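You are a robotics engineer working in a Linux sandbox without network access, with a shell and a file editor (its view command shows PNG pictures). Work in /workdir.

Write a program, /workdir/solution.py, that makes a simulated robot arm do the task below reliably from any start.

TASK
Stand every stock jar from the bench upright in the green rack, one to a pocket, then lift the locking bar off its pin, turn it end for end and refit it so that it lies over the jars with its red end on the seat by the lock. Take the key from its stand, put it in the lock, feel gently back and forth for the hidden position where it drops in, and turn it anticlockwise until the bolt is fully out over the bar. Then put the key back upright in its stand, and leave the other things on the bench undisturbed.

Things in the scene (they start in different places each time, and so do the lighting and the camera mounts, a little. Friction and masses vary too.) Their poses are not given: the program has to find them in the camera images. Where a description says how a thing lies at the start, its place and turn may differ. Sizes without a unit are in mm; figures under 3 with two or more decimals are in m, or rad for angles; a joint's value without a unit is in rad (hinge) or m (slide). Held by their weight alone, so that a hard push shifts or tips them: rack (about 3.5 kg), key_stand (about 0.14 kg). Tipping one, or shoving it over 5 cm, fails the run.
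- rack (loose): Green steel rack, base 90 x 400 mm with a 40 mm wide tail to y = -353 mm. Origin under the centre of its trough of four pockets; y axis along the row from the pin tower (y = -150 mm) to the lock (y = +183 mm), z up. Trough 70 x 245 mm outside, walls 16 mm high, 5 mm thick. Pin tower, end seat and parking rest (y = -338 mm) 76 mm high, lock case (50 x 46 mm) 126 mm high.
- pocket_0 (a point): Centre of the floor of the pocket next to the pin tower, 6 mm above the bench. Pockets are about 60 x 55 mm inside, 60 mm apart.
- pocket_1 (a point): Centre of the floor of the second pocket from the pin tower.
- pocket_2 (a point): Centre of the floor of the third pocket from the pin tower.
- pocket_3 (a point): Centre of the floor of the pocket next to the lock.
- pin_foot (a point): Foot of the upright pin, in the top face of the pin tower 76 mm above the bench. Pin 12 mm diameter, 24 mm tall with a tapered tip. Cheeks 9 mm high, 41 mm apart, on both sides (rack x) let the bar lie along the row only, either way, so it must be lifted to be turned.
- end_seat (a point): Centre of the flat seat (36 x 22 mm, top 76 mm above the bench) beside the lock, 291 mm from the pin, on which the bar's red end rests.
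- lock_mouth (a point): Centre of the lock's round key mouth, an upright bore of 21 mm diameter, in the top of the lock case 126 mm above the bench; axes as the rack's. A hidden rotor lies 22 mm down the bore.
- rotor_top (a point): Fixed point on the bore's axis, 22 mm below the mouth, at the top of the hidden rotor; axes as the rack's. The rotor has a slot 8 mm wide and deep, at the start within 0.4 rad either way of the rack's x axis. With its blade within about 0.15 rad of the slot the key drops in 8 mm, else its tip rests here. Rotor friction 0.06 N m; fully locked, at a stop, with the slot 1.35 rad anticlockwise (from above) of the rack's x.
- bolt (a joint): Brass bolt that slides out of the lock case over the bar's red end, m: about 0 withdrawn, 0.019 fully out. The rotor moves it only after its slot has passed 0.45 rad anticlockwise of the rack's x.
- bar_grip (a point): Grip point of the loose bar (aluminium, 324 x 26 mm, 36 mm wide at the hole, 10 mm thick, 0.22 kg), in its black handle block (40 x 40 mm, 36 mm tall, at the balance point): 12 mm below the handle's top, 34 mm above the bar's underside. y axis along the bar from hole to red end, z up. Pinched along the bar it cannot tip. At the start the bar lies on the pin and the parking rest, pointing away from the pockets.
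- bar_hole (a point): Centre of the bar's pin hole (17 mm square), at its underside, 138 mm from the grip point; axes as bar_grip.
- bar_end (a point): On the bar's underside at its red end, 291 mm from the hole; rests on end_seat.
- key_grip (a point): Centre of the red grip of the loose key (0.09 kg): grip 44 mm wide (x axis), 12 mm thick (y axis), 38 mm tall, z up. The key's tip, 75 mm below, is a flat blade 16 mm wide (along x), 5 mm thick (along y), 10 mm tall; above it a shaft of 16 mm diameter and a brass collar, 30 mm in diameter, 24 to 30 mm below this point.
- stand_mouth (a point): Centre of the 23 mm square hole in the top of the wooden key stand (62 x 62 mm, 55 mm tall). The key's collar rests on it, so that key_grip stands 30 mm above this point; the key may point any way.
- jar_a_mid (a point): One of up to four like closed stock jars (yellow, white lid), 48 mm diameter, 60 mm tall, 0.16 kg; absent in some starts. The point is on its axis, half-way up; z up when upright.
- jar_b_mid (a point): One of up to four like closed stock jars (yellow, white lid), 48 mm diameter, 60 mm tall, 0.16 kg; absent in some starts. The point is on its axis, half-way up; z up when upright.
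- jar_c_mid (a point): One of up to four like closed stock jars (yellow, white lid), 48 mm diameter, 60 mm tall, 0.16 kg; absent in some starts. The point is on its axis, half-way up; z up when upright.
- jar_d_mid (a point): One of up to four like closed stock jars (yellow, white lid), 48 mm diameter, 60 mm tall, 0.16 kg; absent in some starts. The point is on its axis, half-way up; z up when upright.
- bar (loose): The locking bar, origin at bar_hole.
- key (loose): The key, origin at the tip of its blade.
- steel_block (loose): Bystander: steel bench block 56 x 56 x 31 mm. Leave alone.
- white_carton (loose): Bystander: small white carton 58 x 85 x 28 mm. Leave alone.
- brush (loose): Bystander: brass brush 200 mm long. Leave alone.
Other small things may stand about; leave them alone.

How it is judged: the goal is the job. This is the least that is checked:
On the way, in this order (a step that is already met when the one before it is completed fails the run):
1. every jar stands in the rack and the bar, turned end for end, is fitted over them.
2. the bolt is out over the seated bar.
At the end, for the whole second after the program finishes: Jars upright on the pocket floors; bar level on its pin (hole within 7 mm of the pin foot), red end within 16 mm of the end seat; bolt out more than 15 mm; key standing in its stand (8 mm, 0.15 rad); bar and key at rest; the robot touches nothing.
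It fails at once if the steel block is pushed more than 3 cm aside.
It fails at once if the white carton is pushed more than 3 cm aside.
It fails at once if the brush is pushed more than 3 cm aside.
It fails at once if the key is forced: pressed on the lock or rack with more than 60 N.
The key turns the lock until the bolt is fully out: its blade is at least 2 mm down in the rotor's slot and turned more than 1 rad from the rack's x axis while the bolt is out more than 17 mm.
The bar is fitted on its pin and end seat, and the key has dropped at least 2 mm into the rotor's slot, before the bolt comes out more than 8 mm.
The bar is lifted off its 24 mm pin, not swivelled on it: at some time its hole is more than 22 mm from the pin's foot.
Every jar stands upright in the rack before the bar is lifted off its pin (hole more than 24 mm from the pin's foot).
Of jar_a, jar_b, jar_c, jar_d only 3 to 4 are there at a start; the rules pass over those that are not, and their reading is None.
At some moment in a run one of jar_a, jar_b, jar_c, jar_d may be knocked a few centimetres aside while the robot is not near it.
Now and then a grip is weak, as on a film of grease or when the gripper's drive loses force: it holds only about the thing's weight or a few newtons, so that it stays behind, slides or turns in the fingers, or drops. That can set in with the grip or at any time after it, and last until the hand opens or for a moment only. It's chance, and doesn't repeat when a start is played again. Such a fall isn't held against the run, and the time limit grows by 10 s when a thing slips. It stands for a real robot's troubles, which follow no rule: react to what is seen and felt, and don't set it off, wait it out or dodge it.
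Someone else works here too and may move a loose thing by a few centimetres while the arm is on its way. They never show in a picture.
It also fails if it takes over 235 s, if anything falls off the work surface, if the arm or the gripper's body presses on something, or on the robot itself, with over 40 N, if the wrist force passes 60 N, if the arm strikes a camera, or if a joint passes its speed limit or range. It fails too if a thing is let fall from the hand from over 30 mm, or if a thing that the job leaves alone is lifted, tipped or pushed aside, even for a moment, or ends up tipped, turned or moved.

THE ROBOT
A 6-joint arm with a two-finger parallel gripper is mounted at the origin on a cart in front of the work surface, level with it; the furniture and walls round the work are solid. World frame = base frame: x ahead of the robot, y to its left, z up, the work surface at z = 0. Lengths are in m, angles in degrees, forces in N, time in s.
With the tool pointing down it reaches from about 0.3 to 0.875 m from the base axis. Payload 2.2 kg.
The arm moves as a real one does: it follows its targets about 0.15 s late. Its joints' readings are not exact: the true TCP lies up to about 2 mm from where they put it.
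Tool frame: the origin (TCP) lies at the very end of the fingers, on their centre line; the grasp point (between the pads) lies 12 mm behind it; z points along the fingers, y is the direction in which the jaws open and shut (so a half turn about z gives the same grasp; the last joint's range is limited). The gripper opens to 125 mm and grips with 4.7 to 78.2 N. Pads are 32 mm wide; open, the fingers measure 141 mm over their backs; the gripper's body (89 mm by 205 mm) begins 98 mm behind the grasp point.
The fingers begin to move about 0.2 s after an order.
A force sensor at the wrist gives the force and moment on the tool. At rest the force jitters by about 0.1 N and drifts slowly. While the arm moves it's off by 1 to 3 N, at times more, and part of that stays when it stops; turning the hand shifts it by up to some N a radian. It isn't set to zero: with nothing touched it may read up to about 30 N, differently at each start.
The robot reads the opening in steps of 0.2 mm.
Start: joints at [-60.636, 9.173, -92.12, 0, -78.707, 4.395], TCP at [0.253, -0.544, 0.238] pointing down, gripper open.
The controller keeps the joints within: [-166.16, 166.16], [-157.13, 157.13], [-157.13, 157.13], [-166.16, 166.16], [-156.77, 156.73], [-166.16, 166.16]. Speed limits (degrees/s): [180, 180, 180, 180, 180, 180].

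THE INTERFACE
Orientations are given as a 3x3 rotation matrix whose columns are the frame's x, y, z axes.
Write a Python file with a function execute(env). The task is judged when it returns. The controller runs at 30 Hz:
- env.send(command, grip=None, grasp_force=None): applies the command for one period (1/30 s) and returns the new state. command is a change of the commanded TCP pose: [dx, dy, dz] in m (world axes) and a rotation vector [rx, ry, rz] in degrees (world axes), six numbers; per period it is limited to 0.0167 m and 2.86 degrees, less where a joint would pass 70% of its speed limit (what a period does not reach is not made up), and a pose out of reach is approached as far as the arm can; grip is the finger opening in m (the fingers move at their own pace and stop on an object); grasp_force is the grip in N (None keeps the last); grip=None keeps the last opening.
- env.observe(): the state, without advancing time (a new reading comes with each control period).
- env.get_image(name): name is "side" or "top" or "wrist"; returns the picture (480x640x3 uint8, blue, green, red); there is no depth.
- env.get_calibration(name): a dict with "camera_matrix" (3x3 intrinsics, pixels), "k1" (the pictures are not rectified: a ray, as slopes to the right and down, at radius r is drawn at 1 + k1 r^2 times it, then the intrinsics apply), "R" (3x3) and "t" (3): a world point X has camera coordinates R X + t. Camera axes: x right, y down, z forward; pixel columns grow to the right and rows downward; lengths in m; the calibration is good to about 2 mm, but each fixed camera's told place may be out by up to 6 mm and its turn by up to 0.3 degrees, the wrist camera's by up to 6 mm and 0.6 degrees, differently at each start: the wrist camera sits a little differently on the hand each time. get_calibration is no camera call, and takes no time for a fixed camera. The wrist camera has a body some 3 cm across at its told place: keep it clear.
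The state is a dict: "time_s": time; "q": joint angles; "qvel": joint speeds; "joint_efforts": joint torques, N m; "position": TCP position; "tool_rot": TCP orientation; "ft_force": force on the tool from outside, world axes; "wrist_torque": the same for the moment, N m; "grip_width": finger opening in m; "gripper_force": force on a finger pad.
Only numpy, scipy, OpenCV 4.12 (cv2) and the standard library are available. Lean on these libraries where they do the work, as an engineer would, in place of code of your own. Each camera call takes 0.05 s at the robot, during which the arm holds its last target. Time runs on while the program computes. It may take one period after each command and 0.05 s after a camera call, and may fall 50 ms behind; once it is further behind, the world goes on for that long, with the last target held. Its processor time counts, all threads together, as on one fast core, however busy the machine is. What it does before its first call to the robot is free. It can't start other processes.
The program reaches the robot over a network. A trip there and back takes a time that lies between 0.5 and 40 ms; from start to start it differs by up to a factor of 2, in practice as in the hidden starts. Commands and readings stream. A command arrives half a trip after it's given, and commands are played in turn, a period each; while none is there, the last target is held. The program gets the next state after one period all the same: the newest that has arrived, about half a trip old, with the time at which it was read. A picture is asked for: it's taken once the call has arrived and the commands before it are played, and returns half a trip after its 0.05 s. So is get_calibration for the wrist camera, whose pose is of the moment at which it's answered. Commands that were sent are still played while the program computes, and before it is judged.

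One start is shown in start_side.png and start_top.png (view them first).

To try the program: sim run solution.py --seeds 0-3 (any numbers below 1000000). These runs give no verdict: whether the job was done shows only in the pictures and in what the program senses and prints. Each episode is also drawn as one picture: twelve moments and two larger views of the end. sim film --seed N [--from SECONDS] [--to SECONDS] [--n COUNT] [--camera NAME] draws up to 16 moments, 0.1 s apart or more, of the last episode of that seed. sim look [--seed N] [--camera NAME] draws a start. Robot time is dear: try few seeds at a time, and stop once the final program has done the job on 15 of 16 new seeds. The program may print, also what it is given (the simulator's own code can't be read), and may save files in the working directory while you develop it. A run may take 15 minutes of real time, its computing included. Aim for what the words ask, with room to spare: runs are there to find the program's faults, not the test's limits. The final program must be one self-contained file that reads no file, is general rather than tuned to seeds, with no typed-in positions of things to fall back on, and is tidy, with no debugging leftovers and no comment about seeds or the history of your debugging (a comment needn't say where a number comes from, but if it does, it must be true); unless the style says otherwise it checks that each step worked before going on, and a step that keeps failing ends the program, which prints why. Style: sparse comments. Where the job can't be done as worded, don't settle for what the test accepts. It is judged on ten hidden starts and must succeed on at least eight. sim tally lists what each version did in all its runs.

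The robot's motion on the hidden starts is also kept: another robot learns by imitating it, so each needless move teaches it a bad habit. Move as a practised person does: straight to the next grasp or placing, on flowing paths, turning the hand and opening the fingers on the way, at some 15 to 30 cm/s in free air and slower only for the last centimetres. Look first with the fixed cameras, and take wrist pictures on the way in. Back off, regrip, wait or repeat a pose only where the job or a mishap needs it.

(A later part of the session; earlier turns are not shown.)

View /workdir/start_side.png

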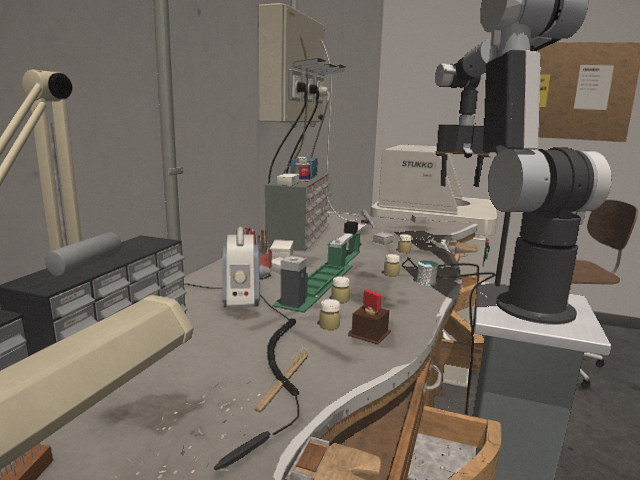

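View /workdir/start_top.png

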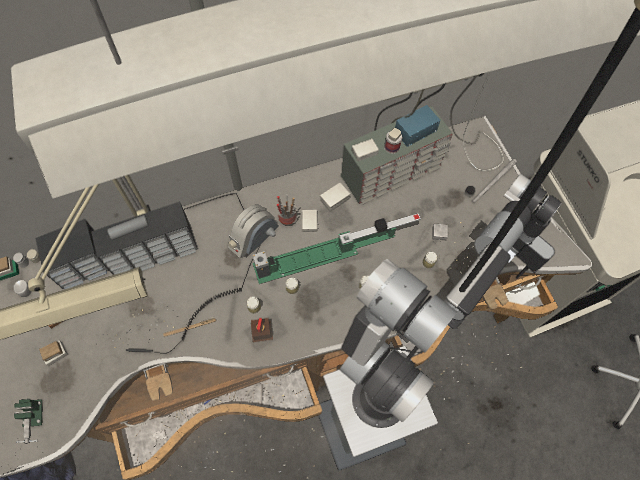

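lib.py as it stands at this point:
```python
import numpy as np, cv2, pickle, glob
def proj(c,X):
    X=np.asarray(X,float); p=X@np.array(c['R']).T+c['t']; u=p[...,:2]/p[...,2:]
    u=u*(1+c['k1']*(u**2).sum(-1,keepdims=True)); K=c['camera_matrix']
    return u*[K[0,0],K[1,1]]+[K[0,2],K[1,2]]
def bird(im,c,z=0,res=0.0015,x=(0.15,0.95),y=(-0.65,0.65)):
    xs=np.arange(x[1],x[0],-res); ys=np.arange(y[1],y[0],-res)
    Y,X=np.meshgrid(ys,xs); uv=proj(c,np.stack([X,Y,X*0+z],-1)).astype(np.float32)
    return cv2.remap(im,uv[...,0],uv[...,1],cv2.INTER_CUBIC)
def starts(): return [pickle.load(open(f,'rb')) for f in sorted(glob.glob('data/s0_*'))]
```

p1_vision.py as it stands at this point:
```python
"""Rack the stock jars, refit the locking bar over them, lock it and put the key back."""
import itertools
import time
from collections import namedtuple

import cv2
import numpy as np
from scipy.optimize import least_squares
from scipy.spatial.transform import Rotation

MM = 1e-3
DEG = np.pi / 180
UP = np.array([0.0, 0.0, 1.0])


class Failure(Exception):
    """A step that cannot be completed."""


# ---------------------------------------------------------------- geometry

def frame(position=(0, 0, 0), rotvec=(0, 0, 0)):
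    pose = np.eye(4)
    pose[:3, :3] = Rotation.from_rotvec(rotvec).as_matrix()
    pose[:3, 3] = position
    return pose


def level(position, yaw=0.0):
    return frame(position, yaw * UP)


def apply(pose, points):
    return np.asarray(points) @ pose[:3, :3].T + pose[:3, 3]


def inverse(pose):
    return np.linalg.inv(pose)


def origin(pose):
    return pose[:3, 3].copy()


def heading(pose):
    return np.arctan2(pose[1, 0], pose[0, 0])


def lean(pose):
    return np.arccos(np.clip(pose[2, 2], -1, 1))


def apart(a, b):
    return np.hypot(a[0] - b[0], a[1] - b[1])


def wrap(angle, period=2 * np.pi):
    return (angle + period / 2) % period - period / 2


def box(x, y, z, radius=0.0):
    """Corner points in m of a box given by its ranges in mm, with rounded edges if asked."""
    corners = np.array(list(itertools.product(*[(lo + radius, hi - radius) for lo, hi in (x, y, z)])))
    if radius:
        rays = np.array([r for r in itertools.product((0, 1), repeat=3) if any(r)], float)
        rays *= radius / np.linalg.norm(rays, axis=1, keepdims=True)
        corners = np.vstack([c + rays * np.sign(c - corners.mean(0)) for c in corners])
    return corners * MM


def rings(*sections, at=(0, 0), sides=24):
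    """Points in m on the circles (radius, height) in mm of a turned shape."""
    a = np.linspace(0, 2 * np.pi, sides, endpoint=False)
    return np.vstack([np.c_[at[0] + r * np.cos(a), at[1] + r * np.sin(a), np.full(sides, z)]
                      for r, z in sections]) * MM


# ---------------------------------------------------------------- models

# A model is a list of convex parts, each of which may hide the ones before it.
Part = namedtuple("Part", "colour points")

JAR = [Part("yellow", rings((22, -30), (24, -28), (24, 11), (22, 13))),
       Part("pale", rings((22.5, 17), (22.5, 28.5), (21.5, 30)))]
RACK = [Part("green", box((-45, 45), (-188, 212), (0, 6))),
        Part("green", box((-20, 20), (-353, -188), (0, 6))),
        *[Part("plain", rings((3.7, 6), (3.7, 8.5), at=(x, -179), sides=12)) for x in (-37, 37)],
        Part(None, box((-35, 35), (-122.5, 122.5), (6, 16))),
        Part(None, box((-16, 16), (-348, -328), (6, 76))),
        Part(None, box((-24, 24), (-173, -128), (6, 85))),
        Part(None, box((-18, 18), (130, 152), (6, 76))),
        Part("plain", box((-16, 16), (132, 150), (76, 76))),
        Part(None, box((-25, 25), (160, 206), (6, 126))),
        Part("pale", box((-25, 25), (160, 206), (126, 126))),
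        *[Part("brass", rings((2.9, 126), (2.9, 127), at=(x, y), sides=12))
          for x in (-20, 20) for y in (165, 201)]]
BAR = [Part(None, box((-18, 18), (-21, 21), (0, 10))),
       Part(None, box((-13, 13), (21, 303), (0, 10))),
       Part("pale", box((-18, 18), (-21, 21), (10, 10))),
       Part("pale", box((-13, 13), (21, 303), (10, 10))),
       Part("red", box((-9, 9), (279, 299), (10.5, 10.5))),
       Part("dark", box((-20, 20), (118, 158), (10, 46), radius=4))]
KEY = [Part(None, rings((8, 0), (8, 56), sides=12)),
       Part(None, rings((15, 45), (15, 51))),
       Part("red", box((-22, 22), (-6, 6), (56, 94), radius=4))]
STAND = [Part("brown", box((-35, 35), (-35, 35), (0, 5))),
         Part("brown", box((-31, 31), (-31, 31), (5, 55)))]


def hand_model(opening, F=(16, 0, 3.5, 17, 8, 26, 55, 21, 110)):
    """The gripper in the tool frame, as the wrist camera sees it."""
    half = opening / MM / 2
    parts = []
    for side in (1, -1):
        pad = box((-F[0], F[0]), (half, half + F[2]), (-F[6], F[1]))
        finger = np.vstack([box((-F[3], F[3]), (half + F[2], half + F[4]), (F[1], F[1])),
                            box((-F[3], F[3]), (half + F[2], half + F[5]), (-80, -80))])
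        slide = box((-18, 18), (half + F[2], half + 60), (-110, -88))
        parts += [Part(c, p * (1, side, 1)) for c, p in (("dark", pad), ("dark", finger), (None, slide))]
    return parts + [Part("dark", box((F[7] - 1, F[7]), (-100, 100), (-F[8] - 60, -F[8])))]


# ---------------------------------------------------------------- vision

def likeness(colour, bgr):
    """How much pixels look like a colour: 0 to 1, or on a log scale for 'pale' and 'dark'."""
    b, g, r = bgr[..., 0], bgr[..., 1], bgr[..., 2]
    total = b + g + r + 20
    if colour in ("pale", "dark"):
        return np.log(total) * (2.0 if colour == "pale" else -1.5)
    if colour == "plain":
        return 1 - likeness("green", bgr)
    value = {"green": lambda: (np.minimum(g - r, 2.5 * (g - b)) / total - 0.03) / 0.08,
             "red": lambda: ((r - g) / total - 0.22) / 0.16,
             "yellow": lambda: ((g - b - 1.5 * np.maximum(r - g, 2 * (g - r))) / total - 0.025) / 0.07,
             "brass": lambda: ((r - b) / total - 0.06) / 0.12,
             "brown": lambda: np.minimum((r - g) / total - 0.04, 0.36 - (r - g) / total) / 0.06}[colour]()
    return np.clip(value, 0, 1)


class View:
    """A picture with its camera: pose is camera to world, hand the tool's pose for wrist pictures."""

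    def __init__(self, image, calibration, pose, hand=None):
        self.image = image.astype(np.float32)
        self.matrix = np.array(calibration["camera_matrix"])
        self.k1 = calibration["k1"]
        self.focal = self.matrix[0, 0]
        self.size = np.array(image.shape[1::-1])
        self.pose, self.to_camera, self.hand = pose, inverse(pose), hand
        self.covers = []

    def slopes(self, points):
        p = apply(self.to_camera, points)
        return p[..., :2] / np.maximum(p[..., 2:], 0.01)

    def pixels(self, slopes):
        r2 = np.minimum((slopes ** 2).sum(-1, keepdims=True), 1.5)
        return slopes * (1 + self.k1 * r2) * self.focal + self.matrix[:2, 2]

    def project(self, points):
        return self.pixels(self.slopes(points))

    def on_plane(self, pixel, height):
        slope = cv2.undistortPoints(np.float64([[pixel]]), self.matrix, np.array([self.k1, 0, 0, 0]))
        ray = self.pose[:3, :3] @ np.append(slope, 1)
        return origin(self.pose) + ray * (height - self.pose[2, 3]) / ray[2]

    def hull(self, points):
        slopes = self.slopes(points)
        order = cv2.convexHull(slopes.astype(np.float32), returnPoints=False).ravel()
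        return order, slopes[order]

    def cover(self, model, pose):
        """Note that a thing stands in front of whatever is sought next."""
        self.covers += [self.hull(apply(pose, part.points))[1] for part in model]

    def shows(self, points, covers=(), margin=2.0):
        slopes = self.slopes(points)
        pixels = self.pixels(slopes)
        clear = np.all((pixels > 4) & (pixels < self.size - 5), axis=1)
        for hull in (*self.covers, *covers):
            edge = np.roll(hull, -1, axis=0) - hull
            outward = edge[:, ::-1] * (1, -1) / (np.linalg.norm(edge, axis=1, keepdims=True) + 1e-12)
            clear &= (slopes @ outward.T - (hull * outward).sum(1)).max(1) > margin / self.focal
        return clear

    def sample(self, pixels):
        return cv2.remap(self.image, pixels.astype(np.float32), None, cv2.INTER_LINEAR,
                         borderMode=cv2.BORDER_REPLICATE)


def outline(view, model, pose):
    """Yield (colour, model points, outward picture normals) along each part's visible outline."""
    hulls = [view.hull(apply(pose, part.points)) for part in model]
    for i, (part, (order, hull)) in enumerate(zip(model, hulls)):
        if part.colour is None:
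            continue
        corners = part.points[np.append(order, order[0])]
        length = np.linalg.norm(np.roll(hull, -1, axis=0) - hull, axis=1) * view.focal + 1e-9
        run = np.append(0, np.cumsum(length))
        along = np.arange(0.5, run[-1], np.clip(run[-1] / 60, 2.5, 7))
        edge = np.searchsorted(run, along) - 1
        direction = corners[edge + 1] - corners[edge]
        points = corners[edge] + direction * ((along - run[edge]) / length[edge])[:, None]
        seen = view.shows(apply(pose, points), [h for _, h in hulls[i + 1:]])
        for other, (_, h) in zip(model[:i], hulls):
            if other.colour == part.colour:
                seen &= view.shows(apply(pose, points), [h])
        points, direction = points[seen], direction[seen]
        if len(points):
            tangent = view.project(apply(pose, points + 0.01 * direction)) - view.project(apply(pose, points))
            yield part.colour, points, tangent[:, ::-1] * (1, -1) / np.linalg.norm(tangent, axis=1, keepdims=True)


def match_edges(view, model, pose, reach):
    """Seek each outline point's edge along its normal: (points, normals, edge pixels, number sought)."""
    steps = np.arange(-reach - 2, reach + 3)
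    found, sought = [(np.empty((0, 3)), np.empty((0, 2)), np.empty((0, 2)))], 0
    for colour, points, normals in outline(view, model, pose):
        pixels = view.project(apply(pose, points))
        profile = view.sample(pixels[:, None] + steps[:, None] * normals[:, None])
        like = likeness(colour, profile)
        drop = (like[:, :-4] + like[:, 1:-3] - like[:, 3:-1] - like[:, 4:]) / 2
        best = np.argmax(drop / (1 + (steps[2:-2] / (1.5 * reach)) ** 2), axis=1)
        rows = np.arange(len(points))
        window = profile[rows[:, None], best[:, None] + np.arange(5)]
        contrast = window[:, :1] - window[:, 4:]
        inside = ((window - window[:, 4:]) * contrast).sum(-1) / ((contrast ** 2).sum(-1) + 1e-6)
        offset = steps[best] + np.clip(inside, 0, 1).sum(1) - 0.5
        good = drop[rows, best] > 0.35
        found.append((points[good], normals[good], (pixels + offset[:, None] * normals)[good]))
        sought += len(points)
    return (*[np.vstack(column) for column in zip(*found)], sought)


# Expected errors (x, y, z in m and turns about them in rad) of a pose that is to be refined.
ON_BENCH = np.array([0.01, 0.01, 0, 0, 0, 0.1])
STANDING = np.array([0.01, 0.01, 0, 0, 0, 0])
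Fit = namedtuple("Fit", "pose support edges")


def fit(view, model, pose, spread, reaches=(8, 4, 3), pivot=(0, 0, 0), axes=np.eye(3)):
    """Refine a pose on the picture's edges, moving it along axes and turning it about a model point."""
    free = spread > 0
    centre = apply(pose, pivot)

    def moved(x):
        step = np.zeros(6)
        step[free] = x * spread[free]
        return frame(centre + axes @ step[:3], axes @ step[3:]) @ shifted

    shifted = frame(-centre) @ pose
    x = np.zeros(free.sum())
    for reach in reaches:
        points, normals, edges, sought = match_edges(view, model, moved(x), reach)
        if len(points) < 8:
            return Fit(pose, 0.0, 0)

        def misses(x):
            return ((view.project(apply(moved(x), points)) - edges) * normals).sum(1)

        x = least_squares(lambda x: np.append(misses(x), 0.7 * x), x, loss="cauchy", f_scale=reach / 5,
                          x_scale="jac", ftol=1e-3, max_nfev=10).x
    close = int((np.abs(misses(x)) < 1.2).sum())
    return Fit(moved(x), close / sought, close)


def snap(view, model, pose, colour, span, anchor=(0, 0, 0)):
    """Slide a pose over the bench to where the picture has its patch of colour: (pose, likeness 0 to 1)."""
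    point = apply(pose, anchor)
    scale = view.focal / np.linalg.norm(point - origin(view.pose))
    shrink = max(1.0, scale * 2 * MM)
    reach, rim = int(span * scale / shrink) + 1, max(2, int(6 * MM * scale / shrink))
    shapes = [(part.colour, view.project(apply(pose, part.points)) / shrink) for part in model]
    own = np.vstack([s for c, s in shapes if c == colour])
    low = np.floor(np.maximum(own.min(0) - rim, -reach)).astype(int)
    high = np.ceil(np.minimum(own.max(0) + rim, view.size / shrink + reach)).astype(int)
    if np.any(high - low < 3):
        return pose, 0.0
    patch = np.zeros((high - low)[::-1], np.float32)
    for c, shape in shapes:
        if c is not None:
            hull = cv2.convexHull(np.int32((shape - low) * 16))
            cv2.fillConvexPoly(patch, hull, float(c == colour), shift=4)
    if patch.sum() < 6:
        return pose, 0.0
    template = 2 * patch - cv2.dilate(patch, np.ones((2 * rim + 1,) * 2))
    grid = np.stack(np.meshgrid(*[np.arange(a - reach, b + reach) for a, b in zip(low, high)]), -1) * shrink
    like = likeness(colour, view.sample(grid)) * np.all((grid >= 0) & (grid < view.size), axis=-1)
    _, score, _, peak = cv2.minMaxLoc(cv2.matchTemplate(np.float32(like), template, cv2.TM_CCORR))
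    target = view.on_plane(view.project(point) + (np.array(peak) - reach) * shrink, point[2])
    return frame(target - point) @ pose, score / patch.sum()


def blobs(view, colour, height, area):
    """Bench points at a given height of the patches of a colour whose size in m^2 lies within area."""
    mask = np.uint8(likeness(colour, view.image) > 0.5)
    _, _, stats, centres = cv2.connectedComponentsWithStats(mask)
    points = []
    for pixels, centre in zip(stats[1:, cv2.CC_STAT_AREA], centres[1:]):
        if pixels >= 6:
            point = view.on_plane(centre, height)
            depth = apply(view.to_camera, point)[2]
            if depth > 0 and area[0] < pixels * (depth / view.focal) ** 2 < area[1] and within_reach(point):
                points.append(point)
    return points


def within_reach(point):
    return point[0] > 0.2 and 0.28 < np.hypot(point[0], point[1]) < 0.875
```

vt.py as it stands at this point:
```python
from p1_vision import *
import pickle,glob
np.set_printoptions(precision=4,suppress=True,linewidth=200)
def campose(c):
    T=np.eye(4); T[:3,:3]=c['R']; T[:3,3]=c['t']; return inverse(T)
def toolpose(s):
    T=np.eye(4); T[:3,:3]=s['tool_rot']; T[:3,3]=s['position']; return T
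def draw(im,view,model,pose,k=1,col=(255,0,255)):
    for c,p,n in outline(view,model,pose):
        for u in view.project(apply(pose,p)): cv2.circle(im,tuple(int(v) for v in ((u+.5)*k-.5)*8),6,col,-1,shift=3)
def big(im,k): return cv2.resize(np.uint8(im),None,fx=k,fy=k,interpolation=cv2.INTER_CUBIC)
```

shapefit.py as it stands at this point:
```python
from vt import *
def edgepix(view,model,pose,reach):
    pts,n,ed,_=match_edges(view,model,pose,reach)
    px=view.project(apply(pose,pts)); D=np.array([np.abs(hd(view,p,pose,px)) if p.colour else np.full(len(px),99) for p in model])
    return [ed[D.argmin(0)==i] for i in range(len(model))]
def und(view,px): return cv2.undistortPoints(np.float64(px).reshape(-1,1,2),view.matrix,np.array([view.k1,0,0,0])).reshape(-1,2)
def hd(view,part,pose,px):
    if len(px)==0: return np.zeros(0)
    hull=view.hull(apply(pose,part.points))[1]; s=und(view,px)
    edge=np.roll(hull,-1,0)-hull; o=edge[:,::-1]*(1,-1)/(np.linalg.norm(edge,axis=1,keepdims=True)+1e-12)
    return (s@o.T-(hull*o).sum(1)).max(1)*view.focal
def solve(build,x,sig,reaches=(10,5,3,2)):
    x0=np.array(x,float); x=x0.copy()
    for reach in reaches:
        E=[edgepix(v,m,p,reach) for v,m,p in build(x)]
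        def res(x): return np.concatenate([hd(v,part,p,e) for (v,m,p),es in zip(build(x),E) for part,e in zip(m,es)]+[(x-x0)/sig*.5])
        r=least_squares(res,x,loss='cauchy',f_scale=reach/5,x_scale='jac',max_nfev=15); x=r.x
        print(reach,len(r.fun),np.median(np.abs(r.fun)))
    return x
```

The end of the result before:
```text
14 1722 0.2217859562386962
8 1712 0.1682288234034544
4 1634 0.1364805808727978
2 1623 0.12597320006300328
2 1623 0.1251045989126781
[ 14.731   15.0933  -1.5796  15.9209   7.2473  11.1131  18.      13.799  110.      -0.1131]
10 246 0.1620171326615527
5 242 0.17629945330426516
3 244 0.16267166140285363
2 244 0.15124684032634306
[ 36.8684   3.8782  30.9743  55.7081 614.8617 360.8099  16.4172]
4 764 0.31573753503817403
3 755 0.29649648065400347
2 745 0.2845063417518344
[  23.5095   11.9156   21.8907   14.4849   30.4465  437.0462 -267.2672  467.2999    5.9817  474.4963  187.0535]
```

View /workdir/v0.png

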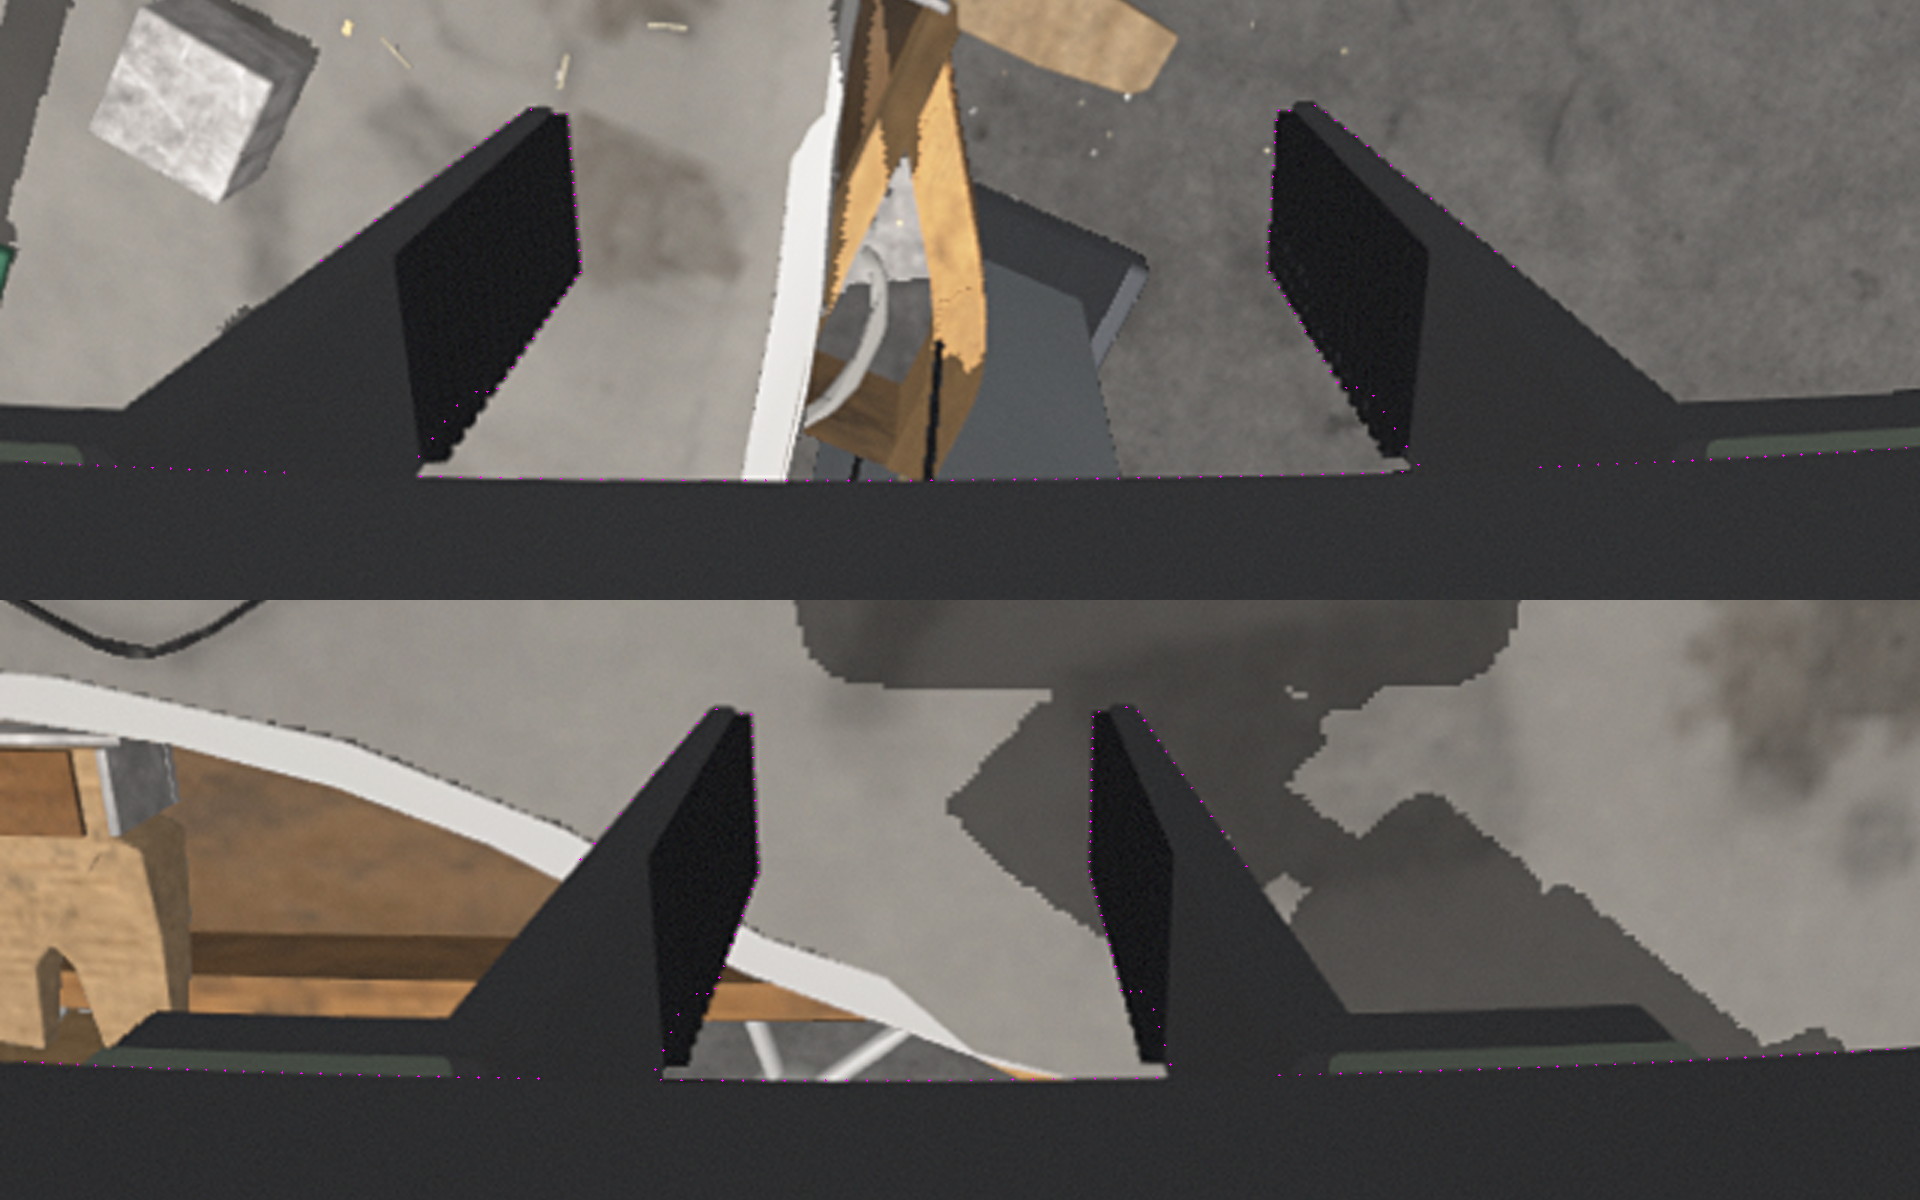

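```bash
cd /workdir; python3 - <<'E'
s=open('p1_vision.py').read()
a=s.index('JAR = ['); b=s.index('RACK = [')
s=s[:a]+'''JAR = [Part("yellow", rings((21.5, -30), (23.6, -28), (23.6, 12), (21.5, 14))),
       Part("pale", rings((22, 15), (22, 28.5), (21, 30)))]
'''+s[b:]
a=s.index('STAND = ['); b=s.index('# ---------------------------------------------------------------- vision')
s=s[:a]+'''STAND = [Part("brown", box((-37, 37), (-37, 37), (0, 4))),
         Part("brown", box((-31, 31), (-31, 31), (4, 55)))]


def hand_model(opening):
    """The gripper in the tool frame, as the wrist camera sees it."""
    half = opening / MM / 2
    pad = box((-14.9, 14.9), (half, half + 3.5), (-58, -1.5))
    finger = np.vstack([box((-14, 15.8), (half + 3.5, half + 7.3), (-1.5, -1.5)),
                        box((-14, 15.8), (half + 3.5, half + 11.1), (-80, -80))])
    slide = box((-18, 18), (half + 3.5, half + 50), (-110, -80))
    jaws = [Part(colour, points * (1, side, 1)) for side in (1, -1)
            for colour, points in (("dark", pad), ("dark", finger), (None, slide))]
    return [Part("dark", box((-40, 13.8), (-100, 100), (-150, -110)))] + jaws


'''+s[b:]
s=s.replace('''       Part(None, box((-24, 24), (-173, -128), (6, 85))),
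''','''       Part(None, box((-24, 24), (-173, -128), (6, 85))),
        Part(None, rings((6, 76), (6, 100), at=(0, -150), sides=8)),
''')
s=s.replace('''            yield part.colour, points, tangent[:, ::-1] * (1, -1) / np.linalg.norm(tangent, axis=1, keepdims=True)''',
'''            normals = tangent[:, ::-1] * (1, -1) / np.linalg.norm(tangent, axis=1, keepdims=True)
            yield part.colour, points, normals, np.abs(direction[:, 0]) > np.abs(direction[:, 1])''')
s=s.replace('"""Yield (colour, model points, outward picture normals) along each part\'s visible outline."""','"""Yield (colour, model points, outward picture normals, runs along x) for each part\'s visible outline."""')
a=s.index('def match_edges'); b=s.index('def snap')
s=s[:a]+'''def match_edges(view, model, pose, reach):
    """Seek each outline point's edge along its normal: (points, normals, edge pixels, found, runs along x)."""
    steps = np.arange(-reach - 2, reach + 3)
    matches = [(np.empty((0, 3)), np.empty((0, 2)), np.empty((0, 2)), np.empty(0, bool), np.empty(0, bool))]
    for colour, points, normals, along_x in outline(view, model, pose):
        pixels = view.project(apply(pose, points))
        profile = view.sample(pixels[:, None] + steps[:, None] * normals[:, None])
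        like = likeness(colour, profile)
        drop = (like[:, :-4] + like[:, 1:-3] - like[:, 3:-1] - like[:, 4:]) / 2
        best = np.argmax(drop / (1 + (steps[2:-2] / (1.5 * reach)) ** 2), axis=1)
        rows = np.arange(len(points))
        window = profile[rows[:, None], best[:, None] + np.arange(5)]
        contrast = window[:, :1] - window[:, 4:]
        inside = ((window - window[:, 4:]) * contrast).sum(-1) / ((contrast ** 2).sum(-1) + 1e-6)
        offset = steps[best] + np.clip(inside, 0, 1).sum(1) - 0.5
        matches.append((points, normals, pixels + offset[:, None] * normals, drop[rows, best] > 0.35, along_x))
    return [np.concatenate(column) for column in zip(*matches)]


# Expected errors (x, y, z in m and turns about them in rad) of a pose that is to be refined.
ON_BENCH = np.array([0.01, 0.01, 0, 0, 0, 0.1])
STANDING = np.array([0.01, 0.01, 0, 0, 0, 0])
Fit = namedtuple("Fit", "pose support edges")


def fit(view, model, pose, spread, reaches=(8, 3), pivot=(0, 0, 0), axes=np.eye(3)):
    """Refine a pose on the picture's edges, moving it along axes and turning it about a model point.

    The support is the share of the outline that was found, in the worse of the model's x and y directions.
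    """
    free = spread > 0
    centre = apply(pose, pivot)
    centred = frame(-centre) @ pose

    def moved(x):
        step = np.zeros(6)
        step[free] = x * spread[free]
        return frame(centre + axes @ step[:3], axes @ step[3:]) @ centred

    def misses(x):
        return ((view.project(apply(moved(x), points)) - edges) * normals).sum(1)

    x = np.zeros(free.sum())
    for reach in reaches:
        view.idle()
        points, normals, edges, found, along_x = match_edges(view, model, moved(x), reach)
        if found.sum() < 8:
            return Fit(pose, 0.0, 0)
        x = least_squares(lambda x: np.append(misses(x)[found], 0.7 * x), x, loss="cauchy",
                          f_scale=reach / 5, x_scale="jac", ftol=1e-3, max_nfev=10).x
    close = found & (np.abs(misses(x)) < 1.3)
    return Fit(moved(x), min(close[group].sum() / max(group.sum(), 8) for group in (along_x, ~along_x)), close.sum())


'''+s[b:]
s=s.replace('''pose, hand=None):
        self.image''','''pose, hand=None, idle=lambda: None):
        self.image''').replace("        self.covers = []\n","        self.idle = idle\n        self.covers = []\n")
s=s.replace('''    point = apply(pose, anchor)
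    scale''','''    view.idle()
    point = apply(pose, anchor)
    scale''')
open('p1_vision.py','w').write(s)
E
sed -i 's/for c,p,n in outline/for c,p,n,_ in outline/' vt.py
sed -i 's/pts,n,ed,_=match_edges(view,model,pose,reach)/pts,n,ed,ok,_=match_edges(view,model,pose,reach); pts,ed=pts[ok],ed[ok]/' shapefit.py
cat > t3.py <<'E'
from vt import *
import lib
out=[]
for d in lib.starts():
    top=View(d['top'],d['ctop'],campose(d['ctop'])); side=View(d['side'],d['cside'],campose(d['cside']))
    H=toolpose(d['s']); w=View(d['wrist'],d['cwrist'],campose(d['cwrist']),H)
    t=time.process_time(); f=fit(w,hand_model(d['s']['grip_width']),H,np.array([.004]*3+[.007]*3),(20,10,4,2),axes=H[:3,:3]); D=inverse(f.pose)@H
    m=inverse(H)@w.pose
    print('hand',f[1:],origin(D@m)*1000-origin(m)*1000,Rotation.from_matrix(D[:3,:3]).as_rotvec()/DEG,round(time.process_time()-t,2))
    t=time.process_time()
    c=[snap(top,RACK,level((*b[:2],0),y),'green',.12) for b in blobs(top,'green',.01,(.01,.1)) for y in np.arange(-180,180,6)*DEG]
    c.sort(key=lambda a:-a[1]); f=fit(top,RACK,c[0][0],ON_BENCH,(5,3,2))
    print(' rack',len(c),[(round(heading(p)/DEG),round(s,2)) for p,s in c[:4]],origin(f.pose),round(heading(f.pose)/DEG,1),f[1:],round(time.process_time()-t,2))
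    it,isd=big(top.image,2),big(side.image,2); draw(it,top,RACK,f.pose,2)
    for v,im in ((top,it),(side,isd)):
      for b in blobs(v,'yellow',.025,(1e-4,6e-3)):
        q,s=snap(v,JAR,level((*b[:2],.03)),'yellow',.04); f=fit(v,JAR,q,STANDING,(3,2)); print('   jar',round(s,2),origin(q)[:2],origin(f.pose)[:2],round(f.support,2),f.edges)
        if s>.3: draw(im,v,JAR,f.pose,2)
    t=time.process_time()
    for b in blobs(top,'red',.085,(2e-4,3e-3)):
        k,s=max((snap(top,KEY,level((*b[:2],.01),y),'red',.015,(0,0,.075)) for y in np.arange(0,180,15)*DEG),key=lambda a:a[1])
        q,s2=max((snap(top,STAND,level((*k[:2,3],0),y),'brown',.01,(0,0,.03)) for y in np.arange(0,90,30)*DEG),key=lambda a:a[1])
        print('   key',origin(k)[:2],round(heading(k)/DEG),round(s,2),round(s2,2))
    print('   ',time.process_time()-t)
E
python3 t3.py
```

```text
hand (np.float64(0.9416666666666667), np.int64(136)) [ 2.3819  4.7494 -0.0629] [-0.0678  0.0719  0.2099] 0.04
 rack 60 [(6, np.float32(0.78)), (12, np.float32(0.65)), (-174, np.float32(0.65)), (-168, np.float32(0.65))] [ 0.5992  0.1468 -0.    ] 7.8 (np.float64(0.9090909090909091), np.int64(72)) 0.24
   jar 0.34 [ 0.5402 -0.1785] [ 0.5395 -0.1783] 0.9 23
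   jar 0.43 [ 0.5217 -0.0163] [ 0.5209 -0.0154] 0.77 20
   jar 0.38 [0.4852 0.2741] [0.4839 0.2715] 0.92 22
   jar 0.56 [ 0.5276 -0.0298] [ 0.5284 -0.0309] 0.68 24
   key [0.3694 0.4283] 150 0.68 0.71
    0.014041125000000099
hand (np.float64(0.9349593495934959), np.int64(138)) [ 3.6653 -1.8385  1.3238] [-0.3466 -0.0734  0.2161] 0.03
 rack 60 [(-6, np.float32(0.71)), (0, np.float32(0.71)), (-180, np.float32(0.65)), (174, np.float32(0.63))] [0.5892 0.0745 0.    ] -3.0 (np.float64(0.75), np.int64(71)) 0.24
   jar 0.43 [0.4681 0.0015] [0.4692 0.0048] 1.0 23
   jar 0.32 [0.4798 0.1854] [0.477 0.186] 0.83 21
   jar 0.4 [ 0.4316 -0.2459] [ 0.4308 -0.2353] 0.94 28
   jar 0.37 [ 0.4322 -0.2435] [ 0.4309 -0.2352] 0.94 28
   jar 0.57 [0.4641 0.0244] [0.4605 0.0313] 0.95 34
   jar 0.45 [0.4704 0.2043] [0.4684 0.2076] 0.92 37
   key [0.6182 0.3579] 30 0.74 0.67
    0.013781975000000113
hand (np.float64(0.9411764705882353), np.int64(135)) [-0.8689  0.6539  1.2787] [-0.0721  0.2796  0.1762] 0.03
 rack 60 [(6, np.float32(0.73)), (0, np.float32(0.67)), (-174, np.float32(0.65)), (-180, np.float32(0.61))] [0.5892 0.1049 0.    ] 3.9 (np.float64(0.6875), np.int64(69)) 0.22
   jar 0.3 [ 0.5031 -0.3677] [ 0.4993 -0.3639] 0.9 21
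   jar 0.31 [ 0.5011 -0.3676] [ 0.4992 -0.364 ] 0.85 20
   jar 0.36 [0.447  0.2875] [0.4444 0.2893] 1.0 23
   jar 0.33 [ 0.4783 -0.2301] [ 0.4749 -0.2154] 0.89 27
   jar 0.36 [ 0.4765 -0.2259] [ 0.4749 -0.2158] 0.83 26
   jar 0.37 [0.4479 0.2854] [0.4466 0.2877] 0.72 33
   key [ 0.635  -0.3433] 150 0.22 0.02
   key [0.5113 0.4183] 165 0.58 0.74
    0.021930132000000047
hand (np.float64(0.9504132231404959), np.int64(138)) [ 5.0512  0.6207 -1.2744] [ 0.3891 -0.2002 -0.143 ] 0.03
 rack 60 [(0, np.float32(0.78)), (-180, np.float32(0.65)), (6, np.float32(0.65)), (-174, np.float32(0.64))] [0.6108 0.0844 0.    ] 1.6 (np.float64(0.7333333333333333), np.int64(72)) 0.24
   jar 0.36 [ 0.4546 -0.0976] [ 0.4554 -0.0941] 0.71 19
   jar 0.37 [0.5146 0.1022] [0.5138 0.1041] 1.0 23
   jar 0.37 [0.4317 0.0608] [0.431 0.063] 1.0 23
   jar 0.34 [ 0.4512 -0.0766] [ 0.4501 -0.0726] 0.67 23
   jar 0.41 [0.4294 0.0778] [0.4274 0.0786] 1.0 36
   jar 0.42 [0.506  0.1211] [0.5091 0.1192] 0.96 36
   jar 0.38 [0.4273 0.0751] [0.4276 0.0783] 0.94 35
   jar 0.39 [0.5079 0.1186] [0.5091 0.119 ] 0.96 36
   key [ 0.6293 -0.3629] 135 0.2 0.03
   key [0.5156 0.4116] 165 0.67 0.69
    0.022959972999999856
hand (np.float64(0.9134615384615384), np.int64(119)) [-7.5372 -1.0556 -4.5726] [ 0.0473  1.0169 -0.2155] 0.03
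 rack 60 [(0, np.float32(0.79)), (-180, np.float32(0.66)), (-174, np.float32(0.63)), (-6, np.float32(0.61))] [0.5909 0.1527 0.    ] 0.2 (np.float64(0.7142857142857143), np.int64(72)) 0.24
   jar 0.27 [0.4846 0.2023] [0.481  0.2006] 1.0 23
   jar 0.16 [0.5089 0.4361] [0.5077 0.4329] 0.15 7
   jar 0.42 [0.4076 0.1651] [0.4035 0.1662] 0.92 22
   jar 0.24 [0.408  0.1637] [0.4065 0.1671] 0.54 23
   key [ 0.5974 -0.2869] 150 0.23 0.02
   key [0.4747 0.4352] 0 0.62 0.71
    0.0212248220000002
hand (np.float64(0.9433962264150944), np.int64(124)) [-4.231  -1.4738 -7.1821] [-0.5251  1.0146  0.0461] 0.03
 rack 60 [(0, np.float32(0.73)), (-6, np.float32(0.69)), (-180, np.float32(0.65)), (174, np.float32(0.62))] [0.5615 0.0921 0.    ] -2.3 (np.float64(0.8), np.int64(70)) 0.24
   jar 0.52 [0.4508 0.1384] [0.4484 0.1408] 1.0 23
   jar 0.12 [0.5406 0.5016] [0.5406 0.5016] 0.0 0
   jar 0.58 [0.4332 0.2916] [0.4319 0.2907] 1.0 24
   jar 0.23 [ 0.3432 -0.2409] [ 0.3427 -0.2374] 0.5 16
   jar 0.54 [0.4589 0.1487] [0.4588 0.1508] 0.71 27
   jar 0.43 [0.4403 0.2953] [0.4397 0.3012] 0.68 31
   key [ 0.5503 -0.3456] 150 0.23 0.03
   key [0.5089 0.4878] 15 0.62 0.75
    0.024655340999999886
hand (np.float64(0.943089430894309), np.int64(139)) [ 0.3426 -1.176   3.5027] [-0.0925  0.0962  0.2052] 0.03
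 rack 60 [(0, np.float32(0.69)), (-180, np.float32(0.58)), (6, np.float32(0.58)), (-174, np.float32(0.57))] [0.6016 0.096  0.    ] 1.7 (np.float64(0.7333333333333333), np.int64(63)) 0.23
   jar 0.4 [ 0.479 -0.259] [ 0.4793 -0.256 ] 1.0 22
   jar 0.29 [0.441  0.1064] [0.4397 0.1071] 0.78 20
   jar 0.61 [ 0.4748 -0.2664] [ 0.4737 -0.2568] 0.93 28
   jar 0.58 [ 0.4766 -0.2624] [ 0.4737 -0.2582] 0.93 28
   jar 0.34 [ 0.4299 -0.0367] [ 0.429  -0.0298] 0.76 26
   jar 0.39 [0.4347 0.1057] [0.4349 0.1073] 0.86 34
   jar 0.6 [0.4942 0.2234] [0.4941 0.2267] 0.86 36
   key [0.5531 0.4109] 150 0.34 0.55
    0.013518835999999368
hand (np.float64(0.940677966101695), np.int64(134)) [-1.1908  2.5087 -0.3111] [0.042  0.6144 0.2919] 0.03
 rack 60 [(0, np.float32(0.77)), (-180, np.float32(0.64)), (-174, np.float32(0.62)), (-6, np.float32(0.61))] [0.5971 0.0552 0.    ] -0.1 (np.float64(0.6153846153846154), np.int64(70)) 0.25
   jar 0.43 [ 0.5384 -0.362 ] [ 0.5367 -0.3593] 0.8 19
   jar 0.54 [ 0.4939 -0.0437] [ 0.4928 -0.0434] 1.0 23
   jar 0.2 [0.4797 0.4338] [0.4797 0.4338] 0.0 0
   jar 0.33 [ 0.5358 -0.3744] [ 0.5346 -0.3659] 0.62 17
   jar 0.24 [ 0.376  -0.2165] [ 0.3766 -0.2147] 0.53 18
   jar 0.59 [ 0.4912 -0.0492] [ 0.4906 -0.0487] 0.79 27
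   key [ 0.6031 -0.3938] 135 0.22 0.03
   key [0.4481 0.4286] 15 0.57 0.71
    0.021853033000000188
hand (np.float64(0.9180327868852459), np.int64(135)) [ 1.1323 -1.3412  1.1669] [ 0.1765 -0.4059  0.0662] 0.03
 rack 60 [(6, np.float32(0.79)), (-174, np.float32(0.65)), (-168, np.float32(0.63)), (0, np.float32(0.61))] [0.5872 0.0403 0.    ] 5.9 (np.float64(0.8461538461538461), np.int64(67)) 0.25
   jar 0.58 [ 0.4917 -0.0887] [ 0.4921 -0.0848] 1.0 23
   jar 0.37 [0.4654 0.0296] [0.4621 0.0315] 0.91 22
   jar 0.42 [0.4654 0.0312] [0.4619 0.0315] 1.0 23
   jar 0.5 [0.4591 0.2023] [0.4567 0.2056] 0.89 22
   jar 0.4 [0.4487 0.2206] [0.4466 0.2294] 0.54 23
   key [ 0.638  -0.3973] 150 0.22 0.03
   key [0.4908 0.485 ] 150 0.63 0.72
    0.028226909999999883
hand (np.float64(0.95), np.int64(137)) [1.3125 3.039  0.4192] [ 0.334   0.1339 -0.2997] 0.04
 rack 60 [(6, np.float32(0.78)), (-174, np.float32(0.64)), (-168, np.float32(0.63)), (0, np.float32(0.6))] [0.543  0.0334 0.    ] 6.1 (np.float64(0.7857142857142857), np.int64(69)) 0.26
   jar 0.37 [0.4124 0.1058] [0.4118 0.1059] 0.5 21
   jar 0.2 [0.4375 0.2914] [0.437 0.292] 0.6 26
   key [ 0.5929 -0.4092] 120 0.24 0.02
   key [0.6042 0.3853] 165 0.69 0.69
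    0.02461649099999974
hand (np.float64(0.9322033898305084), np.int64(133)) [ 3.3274  4.3553 -4.0724] [-0.155   0.0253  0.2307] 0.03
 rack 60 [(0, np.float32(0.71)), (-180, np.float32(0.6)), (-6, np.float32(0.59)), (-174, np.float32(0.57))] [ 0.5934 -0.0119  0.    ] -1.4 (np.float64(0.6153846153846154), np.int64(64)) 0.26
   jar 0.29 [0.5048 0.2647] [0.5013 0.2634] 0.85 20
   jar 0.53 [ 0.4324 -0.2201] [ 0.4326 -0.2197] 0.81 25
   jar 0.3 [0.5043 0.2664] [0.5031 0.2702] 0.57 24
   key [0.5168 0.3795] 165 0.45 0.69
    0.01596649400000061
hand (np.float64(0.9338842975206612), np.int64(136)) [ 4.7391  0.269  -2.9339] [0.5491 0.0249 0.0138] 0.04
 rack 60 [(0, np.float32(0.72)), (-6, np.float32(0.69)), (-180, np.float32(0.65)), (174, np.float32(0.61))] [0.5162 0.0035 0.    ] -2.7 (np.float64(0.75), np.int64(65)) 0.26
   jar 0.28 [ 0.3711 -0.3292] [ 0.3716 -0.3278] 0.85 22
   jar 0.34 [ 0.4101 -0.0473] [ 0.41   -0.0459] 1.0 23
   jar 0.32 [ 0.4093 -0.0491] [ 0.41   -0.0459] 0.92 22
   jar 0.57 [0.4088 0.1568] [0.4077 0.1572] 1.0 23
   jar 0.46 [ 0.4324 -0.0538] [ 0.4327 -0.0568] 0.68 25
   jar 0.35 [0.4277 0.1426] [0.4302 0.1489] 0.55 23
   key [0.4153 0.257 ] 15 0.65 0.73
    0.013465625000000259
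```

```bash
cd /workdir; python3 - <<'E'
s=open('p1_vision.py').read()
s=s.replace("        self.image = image.astype(np.float32)\n","        self.image = white_balanced(image)\n")
s=s.replace('''class View:''','''def white_balanced(image):
    pixels = np.float32(image[::8, ::8].reshape(-1, 3))
    greys = pixels[(np.ptp(pixels, axis=1) < 0.25 * pixels.max(1)) & (pixels.min(1) > 65) & (pixels.max(1) < 230)]
    tint = np.median(greys / greys.mean(1, keepdims=True), axis=0) if len(greys) else np.ones(3)
    return cv2.transform(np.float32(image), np.diag(1 / tint))


class View:''')
s=s.replace('''((g - b - 1.5 * np.maximum(r - g, 2 * (g - r))) / total - 0.025) / 0.07''','''((g - b - 2 * np.abs(r - g - 0.015 * total)) / total - 0.02) / 0.06''')
s=s.replace("(np.minimum(g - r, 2.5 * (g - b)) / total - 0.03) / 0.08","(np.minimum(g - r, 3.5 * (g - b)) / total - 0.04) / 0.08")
open('p1_vision.py','w').write(s)
E
cat > t4.py <<'E'
from vt import *
import lib
o=[]
for d in lib.starts():
    side=View(d['side'],d['cside'],campose(d['cside'])); top=View(d['top'],d['ctop'],campose(d['ctop']))
    r=[]
    for im in (side.image[210:360,260:460],top.image[200:350,240:440]):
        m=np.stack([likeness('green',im),likeness('yellow',im),likeness('red',im)],-1)*255
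        r+=[np.clip(im,0,255),m]
    o.append(np.hstack(r))
cv2.imwrite('v0.png',big(np.hstack([np.vstack(o[:6]),np.vstack(o[6:])]),1.25))
E
python3 t4.py
cat > t5.py <<'E'
from vt import *
import lib,p1_vision
D0=lib.starts()
for z in (110,125,140,155):
  x=75.4-(75.4-13.8)*(203.1-z)/(203.1-110); A=[]
  for d in D0:
    H=toolpose(d['s']); w=View(d['wrist'],d['cwrist'],campose(d['cwrist']),H)
    hm=hand_model(d['s']['grip_width']); hm[0]=Part('dark',box((x-1,x),(-60,60),(-z-5,-z))); hm[0]=Part('dark',box((x-20,x),(-100,100),(-z-10,-z)))
    f=fit(w,hm,H,np.array([.004]*3+[.007]*3),(20,10,4,2),axes=H[:3,:3]); D=inverse(f.pose)@H; m=inverse(H)@w.pose
    A.append(np.r_[origin(D@m)*1000-origin(m)*1000,Rotation.from_matrix(D[:3,:3]).as_rotvec()/DEG])
  A=np.array(A); print(z,x,A.mean(0),A.std(0),np.abs(A).max(0),np.linalg.norm(A[:,:3],axis=1).max(),np.linalg.norm(A[:,3:],axis=1).max())
E
python3 t5.py
```

View /workdir/v0.png

```text
110 13.800000000000004 [ 0.6753  0.7741 -1.0617  0.0238  0.2172  0.0646] [3.5647 2.239  2.9305 0.2923 0.4273 0.1868] [7.5267 4.7529 7.1788 0.5518 1.0169 0.2941] 8.871097830212221 1.1422331060805413
125 23.724812030075192 [ 1.557   1.0157 -0.5099  0.0814 -0.0714  0.0922] [2.6233 2.1838 2.5939 0.251  0.1836 0.1969] [5.0734 4.8506 5.5332 0.5513 0.5548 0.3391] 6.886172371355774 0.5977692975862324
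140 33.64962406015038 [ 2.2295  1.0343 -0.1212  0.0889 -0.2929  0.092 ] [2.0324 2.2154 2.3872 0.2525 0.2519 0.192 ] [5.1941 4.9546 4.3604 0.5524 0.8319 0.3302] 7.075529689485096 0.8696504396538586
155 43.57443609022557 [ 2.1723  0.9992 -0.2455  0.0799 -0.268   0.0895] [1.5249 2.2976 2.4293 0.233  0.6331 0.1998] [4.9905 5.003  4.5814 0.484  1.4106 0.3298] 7.228713997271607 1.4429263903775469
```

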